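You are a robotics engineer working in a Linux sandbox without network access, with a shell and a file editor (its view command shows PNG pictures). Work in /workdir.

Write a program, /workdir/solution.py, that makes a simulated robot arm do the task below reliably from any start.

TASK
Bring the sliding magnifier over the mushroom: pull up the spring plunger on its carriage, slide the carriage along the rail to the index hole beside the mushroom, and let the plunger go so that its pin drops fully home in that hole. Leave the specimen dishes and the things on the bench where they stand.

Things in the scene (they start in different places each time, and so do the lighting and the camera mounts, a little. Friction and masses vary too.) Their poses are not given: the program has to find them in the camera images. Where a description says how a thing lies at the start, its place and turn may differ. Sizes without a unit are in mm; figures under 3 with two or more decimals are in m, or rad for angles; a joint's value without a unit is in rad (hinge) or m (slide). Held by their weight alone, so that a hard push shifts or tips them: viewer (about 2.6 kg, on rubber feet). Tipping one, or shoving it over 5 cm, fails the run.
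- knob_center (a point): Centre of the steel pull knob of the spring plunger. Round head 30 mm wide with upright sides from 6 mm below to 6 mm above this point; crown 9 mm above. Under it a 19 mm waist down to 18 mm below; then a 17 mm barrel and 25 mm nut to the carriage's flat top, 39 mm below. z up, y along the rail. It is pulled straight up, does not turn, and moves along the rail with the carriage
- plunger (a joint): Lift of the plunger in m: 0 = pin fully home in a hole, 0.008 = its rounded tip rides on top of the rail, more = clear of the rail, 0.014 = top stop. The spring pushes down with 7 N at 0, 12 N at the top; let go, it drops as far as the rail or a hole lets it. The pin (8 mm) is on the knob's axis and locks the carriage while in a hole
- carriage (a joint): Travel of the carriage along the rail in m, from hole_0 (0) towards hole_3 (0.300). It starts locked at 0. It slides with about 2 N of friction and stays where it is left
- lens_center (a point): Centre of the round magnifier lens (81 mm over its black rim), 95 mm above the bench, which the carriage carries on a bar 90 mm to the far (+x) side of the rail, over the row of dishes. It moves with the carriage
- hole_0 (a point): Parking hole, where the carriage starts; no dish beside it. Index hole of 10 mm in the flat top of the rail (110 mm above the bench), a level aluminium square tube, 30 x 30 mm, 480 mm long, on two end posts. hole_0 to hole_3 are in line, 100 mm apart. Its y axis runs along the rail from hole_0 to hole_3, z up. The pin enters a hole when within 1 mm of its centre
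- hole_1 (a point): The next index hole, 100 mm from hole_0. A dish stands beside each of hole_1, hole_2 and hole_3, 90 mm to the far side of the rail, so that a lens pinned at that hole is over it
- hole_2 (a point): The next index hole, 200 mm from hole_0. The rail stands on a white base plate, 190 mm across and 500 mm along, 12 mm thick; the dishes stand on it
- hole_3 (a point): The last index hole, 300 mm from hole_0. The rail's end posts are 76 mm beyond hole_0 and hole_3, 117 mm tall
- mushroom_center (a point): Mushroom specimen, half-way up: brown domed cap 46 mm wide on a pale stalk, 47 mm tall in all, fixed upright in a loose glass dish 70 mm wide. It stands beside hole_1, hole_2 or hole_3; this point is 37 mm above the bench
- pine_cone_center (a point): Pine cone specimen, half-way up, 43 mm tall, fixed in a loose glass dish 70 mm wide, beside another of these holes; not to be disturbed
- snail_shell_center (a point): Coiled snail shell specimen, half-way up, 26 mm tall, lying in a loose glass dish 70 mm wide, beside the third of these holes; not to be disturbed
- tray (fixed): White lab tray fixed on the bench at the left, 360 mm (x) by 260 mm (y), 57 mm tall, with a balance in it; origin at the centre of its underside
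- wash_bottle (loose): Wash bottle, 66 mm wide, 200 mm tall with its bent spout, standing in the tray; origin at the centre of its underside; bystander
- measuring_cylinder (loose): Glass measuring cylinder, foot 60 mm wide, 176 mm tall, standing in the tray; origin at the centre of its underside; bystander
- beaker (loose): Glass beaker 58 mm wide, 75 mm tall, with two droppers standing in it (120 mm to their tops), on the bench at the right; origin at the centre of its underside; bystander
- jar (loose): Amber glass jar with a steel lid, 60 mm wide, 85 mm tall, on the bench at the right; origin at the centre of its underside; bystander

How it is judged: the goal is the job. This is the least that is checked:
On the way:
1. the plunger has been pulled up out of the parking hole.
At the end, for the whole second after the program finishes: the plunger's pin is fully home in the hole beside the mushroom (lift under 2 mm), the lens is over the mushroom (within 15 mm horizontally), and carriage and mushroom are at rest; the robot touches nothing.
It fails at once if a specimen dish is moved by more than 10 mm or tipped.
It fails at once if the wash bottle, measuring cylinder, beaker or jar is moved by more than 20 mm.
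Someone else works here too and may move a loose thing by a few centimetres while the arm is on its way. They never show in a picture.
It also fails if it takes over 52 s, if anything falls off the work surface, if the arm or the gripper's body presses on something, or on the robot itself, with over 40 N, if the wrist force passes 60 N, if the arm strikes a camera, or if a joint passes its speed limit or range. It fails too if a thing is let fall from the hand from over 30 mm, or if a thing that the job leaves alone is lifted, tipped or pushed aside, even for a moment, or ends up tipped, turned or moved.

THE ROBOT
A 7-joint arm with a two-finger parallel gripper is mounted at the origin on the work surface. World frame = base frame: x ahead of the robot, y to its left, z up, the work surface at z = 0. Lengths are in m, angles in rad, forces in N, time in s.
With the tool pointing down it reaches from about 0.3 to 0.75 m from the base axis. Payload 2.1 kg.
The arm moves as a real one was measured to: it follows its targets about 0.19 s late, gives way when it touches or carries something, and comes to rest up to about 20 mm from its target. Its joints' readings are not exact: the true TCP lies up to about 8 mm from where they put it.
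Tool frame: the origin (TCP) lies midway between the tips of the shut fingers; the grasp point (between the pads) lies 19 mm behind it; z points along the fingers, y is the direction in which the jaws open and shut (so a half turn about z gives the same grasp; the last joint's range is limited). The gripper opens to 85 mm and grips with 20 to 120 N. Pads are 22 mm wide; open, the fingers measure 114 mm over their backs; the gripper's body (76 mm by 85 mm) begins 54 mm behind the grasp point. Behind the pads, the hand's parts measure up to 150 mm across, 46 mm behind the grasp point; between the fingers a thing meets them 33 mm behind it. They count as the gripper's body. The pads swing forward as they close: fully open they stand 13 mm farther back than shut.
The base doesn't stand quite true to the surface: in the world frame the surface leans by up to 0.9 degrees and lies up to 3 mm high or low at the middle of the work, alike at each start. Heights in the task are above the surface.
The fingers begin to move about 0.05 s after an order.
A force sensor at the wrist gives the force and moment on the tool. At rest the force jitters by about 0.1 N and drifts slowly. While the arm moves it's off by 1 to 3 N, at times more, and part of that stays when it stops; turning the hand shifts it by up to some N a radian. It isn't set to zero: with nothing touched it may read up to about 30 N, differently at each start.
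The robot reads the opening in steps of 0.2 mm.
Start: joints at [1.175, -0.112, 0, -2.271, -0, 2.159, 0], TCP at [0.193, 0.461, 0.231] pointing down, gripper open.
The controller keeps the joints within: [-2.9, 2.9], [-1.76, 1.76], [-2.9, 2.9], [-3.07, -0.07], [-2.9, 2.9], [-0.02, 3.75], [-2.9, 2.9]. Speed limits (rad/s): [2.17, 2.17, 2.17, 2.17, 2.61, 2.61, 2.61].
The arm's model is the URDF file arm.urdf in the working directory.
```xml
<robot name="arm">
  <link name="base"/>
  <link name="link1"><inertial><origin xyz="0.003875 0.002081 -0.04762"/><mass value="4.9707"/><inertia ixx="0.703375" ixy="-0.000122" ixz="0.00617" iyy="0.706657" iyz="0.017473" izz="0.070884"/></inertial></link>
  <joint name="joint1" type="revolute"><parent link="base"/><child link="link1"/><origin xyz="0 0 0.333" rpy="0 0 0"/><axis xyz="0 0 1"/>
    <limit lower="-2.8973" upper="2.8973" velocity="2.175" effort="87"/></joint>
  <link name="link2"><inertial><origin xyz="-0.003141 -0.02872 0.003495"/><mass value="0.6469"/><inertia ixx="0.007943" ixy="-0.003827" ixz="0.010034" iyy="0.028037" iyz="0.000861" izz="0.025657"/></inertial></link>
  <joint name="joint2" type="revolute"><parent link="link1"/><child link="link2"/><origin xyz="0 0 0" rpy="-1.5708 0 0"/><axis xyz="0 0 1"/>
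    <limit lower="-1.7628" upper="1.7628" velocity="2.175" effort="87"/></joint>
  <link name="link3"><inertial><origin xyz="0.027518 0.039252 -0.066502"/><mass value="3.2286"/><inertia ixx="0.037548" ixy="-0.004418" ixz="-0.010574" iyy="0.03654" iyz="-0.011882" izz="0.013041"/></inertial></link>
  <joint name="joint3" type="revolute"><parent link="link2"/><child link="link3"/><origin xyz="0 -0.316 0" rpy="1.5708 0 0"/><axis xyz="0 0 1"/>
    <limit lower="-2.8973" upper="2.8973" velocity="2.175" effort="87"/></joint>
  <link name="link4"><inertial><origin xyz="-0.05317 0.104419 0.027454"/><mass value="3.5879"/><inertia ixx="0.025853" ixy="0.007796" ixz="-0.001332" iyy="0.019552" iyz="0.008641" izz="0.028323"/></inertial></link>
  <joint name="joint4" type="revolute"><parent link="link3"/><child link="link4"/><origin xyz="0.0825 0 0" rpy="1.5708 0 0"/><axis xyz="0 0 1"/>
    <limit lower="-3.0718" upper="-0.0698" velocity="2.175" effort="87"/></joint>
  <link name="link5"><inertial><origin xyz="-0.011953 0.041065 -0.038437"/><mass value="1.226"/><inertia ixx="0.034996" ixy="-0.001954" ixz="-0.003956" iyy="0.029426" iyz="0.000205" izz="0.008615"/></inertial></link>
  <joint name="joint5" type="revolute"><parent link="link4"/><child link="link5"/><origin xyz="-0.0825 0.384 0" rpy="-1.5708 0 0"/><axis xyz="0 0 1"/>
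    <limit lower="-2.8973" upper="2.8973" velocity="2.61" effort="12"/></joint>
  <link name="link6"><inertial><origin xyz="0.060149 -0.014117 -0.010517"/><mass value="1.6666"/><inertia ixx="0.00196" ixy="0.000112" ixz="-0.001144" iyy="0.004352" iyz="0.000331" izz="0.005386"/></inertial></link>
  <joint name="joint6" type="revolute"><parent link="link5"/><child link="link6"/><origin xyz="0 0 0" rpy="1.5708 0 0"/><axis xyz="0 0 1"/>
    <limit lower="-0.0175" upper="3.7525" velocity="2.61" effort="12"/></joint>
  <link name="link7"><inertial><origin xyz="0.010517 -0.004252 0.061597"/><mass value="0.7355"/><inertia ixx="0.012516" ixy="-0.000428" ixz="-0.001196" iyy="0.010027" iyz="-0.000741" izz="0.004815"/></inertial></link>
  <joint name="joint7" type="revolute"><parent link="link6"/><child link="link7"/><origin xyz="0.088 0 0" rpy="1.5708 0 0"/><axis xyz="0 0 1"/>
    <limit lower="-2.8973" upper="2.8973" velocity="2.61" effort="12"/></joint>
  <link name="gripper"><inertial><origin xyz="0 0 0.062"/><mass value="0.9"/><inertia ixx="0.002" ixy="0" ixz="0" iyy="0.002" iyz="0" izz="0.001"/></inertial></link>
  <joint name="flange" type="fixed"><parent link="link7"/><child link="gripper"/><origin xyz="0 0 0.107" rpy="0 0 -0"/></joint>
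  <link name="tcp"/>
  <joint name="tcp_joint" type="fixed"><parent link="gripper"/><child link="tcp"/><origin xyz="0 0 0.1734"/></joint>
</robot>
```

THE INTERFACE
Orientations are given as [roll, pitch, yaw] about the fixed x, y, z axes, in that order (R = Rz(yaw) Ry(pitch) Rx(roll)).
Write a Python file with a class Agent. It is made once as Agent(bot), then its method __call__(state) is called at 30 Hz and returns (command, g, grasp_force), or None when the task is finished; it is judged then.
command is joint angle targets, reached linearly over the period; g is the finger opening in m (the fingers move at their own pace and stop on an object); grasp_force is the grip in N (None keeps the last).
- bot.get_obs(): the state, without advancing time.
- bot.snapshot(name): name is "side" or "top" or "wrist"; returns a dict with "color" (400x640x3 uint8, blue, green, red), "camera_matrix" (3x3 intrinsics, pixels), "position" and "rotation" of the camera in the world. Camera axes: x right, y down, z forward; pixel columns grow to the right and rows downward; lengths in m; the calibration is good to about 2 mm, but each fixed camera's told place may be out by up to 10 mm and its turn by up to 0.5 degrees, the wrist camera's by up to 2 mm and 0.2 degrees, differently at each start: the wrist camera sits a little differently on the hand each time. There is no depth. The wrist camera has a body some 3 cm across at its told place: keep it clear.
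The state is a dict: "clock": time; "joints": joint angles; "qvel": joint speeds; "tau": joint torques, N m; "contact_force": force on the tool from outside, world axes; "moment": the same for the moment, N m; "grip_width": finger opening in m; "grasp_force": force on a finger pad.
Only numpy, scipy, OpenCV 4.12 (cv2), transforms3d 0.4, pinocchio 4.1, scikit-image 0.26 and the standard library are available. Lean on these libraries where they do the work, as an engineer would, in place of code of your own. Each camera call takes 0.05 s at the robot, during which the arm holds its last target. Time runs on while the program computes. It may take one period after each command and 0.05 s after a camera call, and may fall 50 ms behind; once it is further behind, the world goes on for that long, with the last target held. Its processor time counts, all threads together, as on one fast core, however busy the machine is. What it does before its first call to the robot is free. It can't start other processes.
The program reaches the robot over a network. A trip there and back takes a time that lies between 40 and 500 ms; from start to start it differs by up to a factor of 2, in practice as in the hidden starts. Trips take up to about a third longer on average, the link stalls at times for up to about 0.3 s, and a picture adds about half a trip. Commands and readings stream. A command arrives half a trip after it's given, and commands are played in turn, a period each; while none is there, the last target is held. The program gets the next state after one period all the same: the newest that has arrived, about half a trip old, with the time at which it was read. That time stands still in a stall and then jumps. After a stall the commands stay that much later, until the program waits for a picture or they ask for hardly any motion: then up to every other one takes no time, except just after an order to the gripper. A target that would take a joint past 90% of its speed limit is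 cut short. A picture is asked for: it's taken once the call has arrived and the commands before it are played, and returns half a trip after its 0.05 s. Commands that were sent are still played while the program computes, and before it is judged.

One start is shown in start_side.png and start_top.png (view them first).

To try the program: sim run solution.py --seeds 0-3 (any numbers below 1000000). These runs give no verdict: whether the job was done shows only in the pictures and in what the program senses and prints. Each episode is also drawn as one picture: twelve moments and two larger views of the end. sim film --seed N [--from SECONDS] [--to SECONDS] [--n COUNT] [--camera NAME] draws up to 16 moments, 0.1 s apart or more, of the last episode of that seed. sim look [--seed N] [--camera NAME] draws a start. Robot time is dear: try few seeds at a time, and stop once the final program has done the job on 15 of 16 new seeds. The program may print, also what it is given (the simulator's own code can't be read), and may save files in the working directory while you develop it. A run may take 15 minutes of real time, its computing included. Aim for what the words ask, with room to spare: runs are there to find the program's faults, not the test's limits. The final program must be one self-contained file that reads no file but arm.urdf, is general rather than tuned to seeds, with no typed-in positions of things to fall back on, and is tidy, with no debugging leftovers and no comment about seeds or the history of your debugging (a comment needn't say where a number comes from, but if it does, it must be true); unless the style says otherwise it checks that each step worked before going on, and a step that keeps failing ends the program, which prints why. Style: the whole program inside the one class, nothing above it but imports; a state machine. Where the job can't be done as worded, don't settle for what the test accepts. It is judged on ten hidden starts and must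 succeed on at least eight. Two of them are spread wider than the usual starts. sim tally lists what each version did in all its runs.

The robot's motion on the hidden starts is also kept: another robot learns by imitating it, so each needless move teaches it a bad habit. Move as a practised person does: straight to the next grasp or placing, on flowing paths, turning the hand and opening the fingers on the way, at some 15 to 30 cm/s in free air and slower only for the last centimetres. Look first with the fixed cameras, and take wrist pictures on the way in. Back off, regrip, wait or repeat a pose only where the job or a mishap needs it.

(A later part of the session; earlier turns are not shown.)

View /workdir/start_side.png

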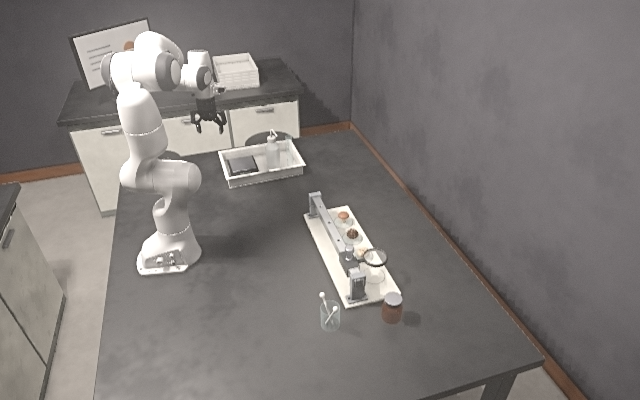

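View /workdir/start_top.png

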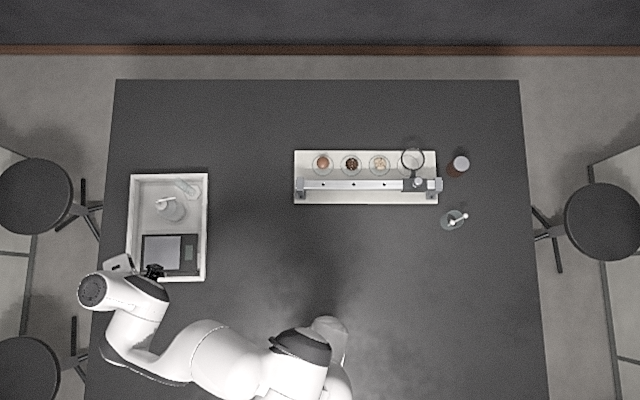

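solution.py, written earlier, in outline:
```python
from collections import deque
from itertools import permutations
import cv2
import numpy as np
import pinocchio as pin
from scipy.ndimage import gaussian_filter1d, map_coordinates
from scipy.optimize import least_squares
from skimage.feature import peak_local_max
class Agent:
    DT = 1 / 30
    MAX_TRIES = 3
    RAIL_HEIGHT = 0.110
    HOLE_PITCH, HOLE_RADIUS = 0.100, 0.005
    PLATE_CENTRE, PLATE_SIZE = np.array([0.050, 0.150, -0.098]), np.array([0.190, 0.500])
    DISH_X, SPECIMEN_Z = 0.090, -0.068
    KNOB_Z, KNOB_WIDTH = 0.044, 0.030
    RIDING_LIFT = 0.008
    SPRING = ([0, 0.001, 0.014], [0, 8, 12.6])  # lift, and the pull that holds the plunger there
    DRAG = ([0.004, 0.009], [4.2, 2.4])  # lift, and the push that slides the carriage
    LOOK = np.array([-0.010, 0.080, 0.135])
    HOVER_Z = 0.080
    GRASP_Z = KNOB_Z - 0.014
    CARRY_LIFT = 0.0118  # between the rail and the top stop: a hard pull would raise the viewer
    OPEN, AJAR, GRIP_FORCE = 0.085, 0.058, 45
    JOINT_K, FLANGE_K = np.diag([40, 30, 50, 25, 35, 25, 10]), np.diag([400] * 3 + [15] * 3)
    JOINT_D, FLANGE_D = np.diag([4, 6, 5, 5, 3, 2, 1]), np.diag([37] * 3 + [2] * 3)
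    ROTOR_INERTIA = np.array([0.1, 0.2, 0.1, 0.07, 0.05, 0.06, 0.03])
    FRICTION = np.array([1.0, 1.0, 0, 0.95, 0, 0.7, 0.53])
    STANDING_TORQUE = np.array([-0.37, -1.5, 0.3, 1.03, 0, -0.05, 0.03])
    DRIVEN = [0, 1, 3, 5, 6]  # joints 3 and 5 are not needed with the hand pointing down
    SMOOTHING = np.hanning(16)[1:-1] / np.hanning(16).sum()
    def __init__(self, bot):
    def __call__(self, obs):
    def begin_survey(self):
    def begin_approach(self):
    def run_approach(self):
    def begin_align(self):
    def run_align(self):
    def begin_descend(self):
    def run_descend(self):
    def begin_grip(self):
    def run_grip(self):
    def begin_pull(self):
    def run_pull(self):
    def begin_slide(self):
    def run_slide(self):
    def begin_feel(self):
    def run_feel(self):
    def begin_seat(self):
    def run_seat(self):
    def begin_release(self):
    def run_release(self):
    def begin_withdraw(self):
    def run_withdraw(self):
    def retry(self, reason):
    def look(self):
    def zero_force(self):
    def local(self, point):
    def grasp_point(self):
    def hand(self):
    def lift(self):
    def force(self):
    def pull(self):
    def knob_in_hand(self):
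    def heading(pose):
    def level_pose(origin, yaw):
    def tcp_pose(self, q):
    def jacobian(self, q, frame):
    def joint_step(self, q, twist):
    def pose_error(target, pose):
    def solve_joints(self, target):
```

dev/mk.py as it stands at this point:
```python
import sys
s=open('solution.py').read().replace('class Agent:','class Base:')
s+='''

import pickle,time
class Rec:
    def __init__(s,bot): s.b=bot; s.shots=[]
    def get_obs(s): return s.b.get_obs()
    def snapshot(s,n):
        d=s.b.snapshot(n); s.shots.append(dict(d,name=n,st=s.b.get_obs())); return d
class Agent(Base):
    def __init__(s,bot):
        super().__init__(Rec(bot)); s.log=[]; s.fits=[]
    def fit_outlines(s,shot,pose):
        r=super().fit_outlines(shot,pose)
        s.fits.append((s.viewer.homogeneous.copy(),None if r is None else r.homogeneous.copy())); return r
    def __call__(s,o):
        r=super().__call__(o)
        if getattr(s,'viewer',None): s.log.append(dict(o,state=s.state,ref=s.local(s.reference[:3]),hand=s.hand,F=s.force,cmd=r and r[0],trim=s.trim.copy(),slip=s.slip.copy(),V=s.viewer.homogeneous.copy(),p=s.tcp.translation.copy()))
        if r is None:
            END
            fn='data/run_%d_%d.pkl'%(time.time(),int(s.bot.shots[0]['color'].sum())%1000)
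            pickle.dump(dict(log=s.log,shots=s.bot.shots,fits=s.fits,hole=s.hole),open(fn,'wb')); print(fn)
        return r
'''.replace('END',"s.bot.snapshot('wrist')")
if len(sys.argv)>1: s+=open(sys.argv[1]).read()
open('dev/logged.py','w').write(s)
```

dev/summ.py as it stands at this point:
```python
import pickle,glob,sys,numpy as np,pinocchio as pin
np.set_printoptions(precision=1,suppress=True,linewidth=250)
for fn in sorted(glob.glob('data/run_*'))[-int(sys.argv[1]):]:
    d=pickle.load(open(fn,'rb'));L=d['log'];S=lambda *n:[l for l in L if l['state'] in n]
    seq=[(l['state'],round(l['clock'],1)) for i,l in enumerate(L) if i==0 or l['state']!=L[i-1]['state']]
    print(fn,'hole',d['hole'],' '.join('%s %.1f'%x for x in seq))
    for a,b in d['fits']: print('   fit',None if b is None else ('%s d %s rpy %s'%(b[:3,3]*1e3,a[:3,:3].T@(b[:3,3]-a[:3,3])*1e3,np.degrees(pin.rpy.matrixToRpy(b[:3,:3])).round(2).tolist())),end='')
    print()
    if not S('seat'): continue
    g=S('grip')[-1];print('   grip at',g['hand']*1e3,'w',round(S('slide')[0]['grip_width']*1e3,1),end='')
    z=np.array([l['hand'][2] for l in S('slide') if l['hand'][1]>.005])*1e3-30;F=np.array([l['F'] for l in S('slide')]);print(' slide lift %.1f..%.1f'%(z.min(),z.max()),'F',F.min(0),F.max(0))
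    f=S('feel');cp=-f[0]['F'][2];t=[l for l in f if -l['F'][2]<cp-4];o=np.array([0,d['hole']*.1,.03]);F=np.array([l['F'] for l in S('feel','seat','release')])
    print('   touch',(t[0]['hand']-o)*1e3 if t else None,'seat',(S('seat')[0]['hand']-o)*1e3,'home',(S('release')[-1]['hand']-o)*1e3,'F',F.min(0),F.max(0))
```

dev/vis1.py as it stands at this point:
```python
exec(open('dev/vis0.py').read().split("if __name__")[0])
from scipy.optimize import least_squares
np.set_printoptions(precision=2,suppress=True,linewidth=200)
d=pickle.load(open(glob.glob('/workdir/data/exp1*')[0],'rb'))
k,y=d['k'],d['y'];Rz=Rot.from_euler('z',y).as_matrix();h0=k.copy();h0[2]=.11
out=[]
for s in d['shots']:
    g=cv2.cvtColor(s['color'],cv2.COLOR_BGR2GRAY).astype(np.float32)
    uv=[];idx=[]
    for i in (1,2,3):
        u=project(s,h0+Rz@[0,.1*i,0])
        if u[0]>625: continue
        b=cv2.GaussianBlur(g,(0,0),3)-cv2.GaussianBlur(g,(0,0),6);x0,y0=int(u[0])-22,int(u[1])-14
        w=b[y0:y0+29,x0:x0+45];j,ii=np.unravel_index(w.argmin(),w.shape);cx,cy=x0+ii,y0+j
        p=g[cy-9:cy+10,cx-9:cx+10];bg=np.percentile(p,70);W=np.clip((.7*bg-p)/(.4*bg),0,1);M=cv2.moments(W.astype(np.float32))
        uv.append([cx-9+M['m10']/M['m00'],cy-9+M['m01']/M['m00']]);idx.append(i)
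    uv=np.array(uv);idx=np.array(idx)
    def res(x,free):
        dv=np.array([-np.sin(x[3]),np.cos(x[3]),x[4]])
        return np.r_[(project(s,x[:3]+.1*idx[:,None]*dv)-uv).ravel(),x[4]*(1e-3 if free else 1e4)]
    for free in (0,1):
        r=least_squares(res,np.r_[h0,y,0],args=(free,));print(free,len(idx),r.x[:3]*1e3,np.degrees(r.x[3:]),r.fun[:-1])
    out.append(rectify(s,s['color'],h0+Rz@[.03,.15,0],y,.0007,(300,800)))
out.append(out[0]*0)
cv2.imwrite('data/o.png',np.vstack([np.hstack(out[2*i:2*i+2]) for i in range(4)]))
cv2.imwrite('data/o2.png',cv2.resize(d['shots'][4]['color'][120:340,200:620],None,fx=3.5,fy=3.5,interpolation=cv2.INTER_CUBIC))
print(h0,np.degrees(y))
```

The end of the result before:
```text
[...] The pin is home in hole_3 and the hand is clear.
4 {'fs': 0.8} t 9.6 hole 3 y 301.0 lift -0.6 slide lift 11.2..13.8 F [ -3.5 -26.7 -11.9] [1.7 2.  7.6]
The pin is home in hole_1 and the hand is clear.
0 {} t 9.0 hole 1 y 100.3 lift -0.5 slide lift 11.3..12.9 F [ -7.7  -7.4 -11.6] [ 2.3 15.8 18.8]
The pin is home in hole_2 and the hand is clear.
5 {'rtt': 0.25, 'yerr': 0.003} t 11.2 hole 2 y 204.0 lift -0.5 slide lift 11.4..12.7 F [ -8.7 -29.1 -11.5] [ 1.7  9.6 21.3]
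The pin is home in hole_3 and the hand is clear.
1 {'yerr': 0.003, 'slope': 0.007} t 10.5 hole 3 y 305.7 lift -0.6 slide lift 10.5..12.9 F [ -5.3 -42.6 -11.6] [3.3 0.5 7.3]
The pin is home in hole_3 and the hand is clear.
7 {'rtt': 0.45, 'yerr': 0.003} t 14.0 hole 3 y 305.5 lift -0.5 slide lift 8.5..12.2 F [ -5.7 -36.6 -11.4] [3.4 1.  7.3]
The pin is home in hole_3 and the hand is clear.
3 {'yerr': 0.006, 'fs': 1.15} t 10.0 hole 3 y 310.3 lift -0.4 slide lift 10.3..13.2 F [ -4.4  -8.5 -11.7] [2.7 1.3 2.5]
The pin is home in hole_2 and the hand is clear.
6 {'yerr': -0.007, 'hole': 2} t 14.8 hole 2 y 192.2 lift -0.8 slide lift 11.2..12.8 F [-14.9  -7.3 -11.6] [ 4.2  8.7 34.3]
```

```bash
cd /workdir; python - <<'E'
s=open('dev/mk.py').read()
s=s.replace("""    def fit_outlines(s,shot,pose):
        r=super().fit_outlines(shot,pose)""","""    def locate(s,shot):
        r=super().locate(shot)""")
s=s.replace("        r=super().__call__(o)\n","        if s.state is None: s.side=[s.bot.b.snapshot('side')]\n        r=super().__call__(o)\n")
s=s.replace("hole=s.hole)","hole=s.hole,side=s.side+[s.bot.b.snapshot('side')])")
open('dev/mk.py','w').write(s)
E
python dev/mk.py; sim run dev/logged.py --seeds 4-9 | grep -v drawn; python dev/summ.py 6
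cat > dev/pics.py <<'E'
import pickle,glob,cv2,sys,numpy as np
sys.path.insert(0,'.');from solution import *
a=Agent(None);rows=[]
for fn in sorted(glob.glob('data/run_*'))[-int(sys.argv[1]):]:
    d=pickle.load(open(fn,'rb'));s0,s1=d['side'];V=pin.SE3(d['log'][-1]['V'])
    df=np.clip(128+2*(s1['color'].astype(int)-s0['color']),0,255).astype(np.uint8)
    df=cv2.resize(df[140:360,200:500],(545,400),interpolation=cv2.INTER_CUBIC)
    rows.append(np.hstack([d['shots'][2]['color'][80:360],d['shots'][-1]['color'][80:360],cv2.resize(df,(382,280))]))
cv2.imwrite('data/o.png',np.vstack(rows))
E
python dev/pics.py 6
```

View /workdir/data/o.png

```text
seed 4: ran (11.6 s)
  peaks (forces smoothed over 0.04 s; joint_speed as a share of its limit): {'wrist_N': 12.4, 'joint_speed': 0.33}
  printed:
    The mushroom stands beside hole_1.
    The pin is home in hole_1 and the hand is clear.
    data/run_1799216838_521.pkl
seed 5: ran (10.86 s, 0.06 s of it while the program computed)
  peaks (forces smoothed over 0.04 s; joint_speed as a share of its limit): {'wrist_N': 12.36, 'joint_speed': 0.34}
  printed:
    The mushroom stands beside hole_2.
    The pin is home in hole_2 and the hand is clear.
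    data/run_1799216837_264.pkl
seed 6: ran (10.67 s)
  peaks (forces smoothed over 0.04 s; joint_speed as a share of its limit): {'wrist_N': 12.14, 'joint_speed': 0.32}
  printed:
    The mushroom stands beside hole_2.
    The pin is home in hole_2 and the hand is clear.
    data/run_1799216834_775.pkl
seed 7: ran (13.24 s)
  peaks (forces smoothed over 0.04 s; joint_speed as a share of its limit): {'wrist_N': 12.37, 'joint_speed': 0.3}
  printed:
    The mushroom stands beside hole_3.
    The pin is home in hole_3 and the hand is clear.
    data/run_1799216846_188.pkl
seed 8: ran (10.99 s)
  peaks (forces smoothed over 0.04 s; joint_speed as a share of its limit): {'wrist_N': 12.47, 'joint_speed': 0.35}
  printed:
    The mushroom stands beside hole_2.
    The pin is home in hole_2 and the hand is clear.
    data/run_1799216874_600.pkl
seed 9: ran (10.26 s)
  peaks (forces smoothed over 0.04 s; joint_speed as a share of its limit): {'wrist_N': 12.1, 'joint_speed': 0.33}
  printed:
    The mushroom stands beside hole_1.
    The pin is home in hole_1 and the hand is clear.
    data/run_1799216876_255.pkl
6 run
data/run_1799216834_775.pkl hole 2 approach 0.0 align 2.7 descend 3.7 grip 4.5 pull 4.8 slide 5.5 feel 7.0 seat 7.7 release 8.1 withdraw 8.2
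   fit [ 615.5 -105.6  116.3] d [ 5.  -5.4  6.3] rpy [-0.26, -0.54, -3.5]   fit [ 613.7 -105.9  114.3] d [-1.8 -0.4 -2.1] rpy [-0.45, -0.42, -3.38]
   grip at [ 1.1 -1.  27.5] w 27.9 slide lift 8.1..13.1 F [ -2.4  -4.1 -12. ] [ 1.8  0.5 -9.6]
   touch [ 2.9 -1.8  9.1] seat [2.7 2.  6.9] home [2.8 3.5 1.5] F [ -3.8  -4.2 -11. ] [3.1 0.5 6.6]
data/run_1799216837_264.pkl hole 2 approach 0.0 align 3.0 descend 3.7 grip 4.7 pull 5.0 slide 5.6 feel 7.2 seat 7.8 release 8.2 withdraw 8.4
   fit [ 472.4 -203.6  112. ] d [ 7.1 -9.8  2. ] rpy [-0.09, -0.44, -12.0]   fit [ 470.4 -203.8  110.4] d [-2.  -0.6 -1.6] rpy [-0.22, -0.32, -11.92]
   grip at [ 0.6  0.2 30. ] w 27.9 slide lift 10.1..13.7 F [ -1.7  -4.  -12. ] [ 2.  -0.7 -9.7]
   touch None seat [2.5 4.6 5. ] home [2.6 4.6 1.7] F [ -5.4  -5.3 -10.9] [ 2.2 -1.1 12.1]
data/run_1799216838_521.pkl hole 1 approach 0.0 align 2.8 descend 3.6 grip 4.8 pull 5.3 slide 6.1 feel 7.0 seat 7.9 release 8.5 withdraw 8.9
   fit [ 480.  -204.4  111.5] d [19.9 -2.   1.5] rpy [0.05, -0.54, -28.08]   fit [ 478.  -204.7  110.2] d [-1.6 -1.3 -1.3] rpy [-0.17, -0.41, -27.89]
   grip at [ 0.5  0.4 29.7] w 27.9 slide lift 10.5..12.6 F [ -1.1  -3.7 -12. ] [  1.2  -0.3 -10.2]
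   touch None seat [1.4 2.6 4.9] home [1.4 3.5 1. ] F [ -4.6  -6.1 -12. ] [ 1.7 -0.7  8.9]
data/run_1799216846_188.pkl hole 3 approach 0.0 align 2.5 descend 3.4 grip 4.3 pull 4.6 slide 5.2 feel 7.4 seat 10.0 release 10.4 withdraw 10.5
   fit [555.  -75.6 114.7] d [ 11.3 -10.6   4.7] rpy [-0.11, -0.82, -3.65]   fit [552.1 -76.9 113.4] d [-2.8 -1.4 -1.3] rpy [-0.27, -0.53, -3.61]
   grip at [ 0.5  0.6 29.8] w 27.9 slide lift 9.7..13.4 F [ -2.7  -3.9 -11.8] [ 1.5  0.1 -9.7]
   touch [3.8 5.1 4.9] seat [3.5 8.5 3.1] home [3.4 8.6 2.5] F [ -2.   -9.  -11.2] [2.3 4.1 4.1]
data/run_1799216874_600.pkl hole 2 approach 0.0 align 2.5 descend 3.5 grip 4.5 pull 4.9 slide 5.5 feel 7.1 seat 7.7 release 8.2 withdraw 8.4
   fit [ 437.1 -119.1  114.2] d [ 7.3 -1.7  4.2] rpy [-0.08, -0.41, -1.59]   fit [ 435.  -119.1  111.7] d [-2.1 -0.1 -2.5] rpy [-0.2, -0.3, -1.44]
   grip at [ 0.9  0.9 30.5] w 27.9 slide lift 10.2..13.5 F [ -2.   -4.6 -11.7] [  1.4  -1.4 -10.1]
   touch None seat [2.4 3.6 4.7] home [2.4 4.2 1.4] F [ -5.4  -5.6 -12.1] [ 1.7 -1.6  9. ]
data/run_1799216876_255.pkl hole 1 approach 0.0 align 2.8 descend 3.7 grip 4.6 pull 4.9 slide 5.6 feel 6.5 seat 7.1 release 7.5 withdraw 7.7
   fit [ 536.7 -200.9  113.3] d [-11.6  -8.5   3.3] rpy [-0.54, -0.38, 13.96]   fit [ 534.2 -200.4  110.8] d [-2.3  1.  -2.4] rpy [-0.57, -0.29, 14.06]
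   grip at [ 1.   0.5 29.6] w 28.0 slide lift 10.3..11.0 F [ -2.1  -3.8 -11.9] [-0.3  0.9 -9.5]
   touch None seat [1.7 2.3 4.6] home [1.9 2.9 0.3] F [ -6.1  -4.4 -11.7] [ 1.   2.  12.1]
```

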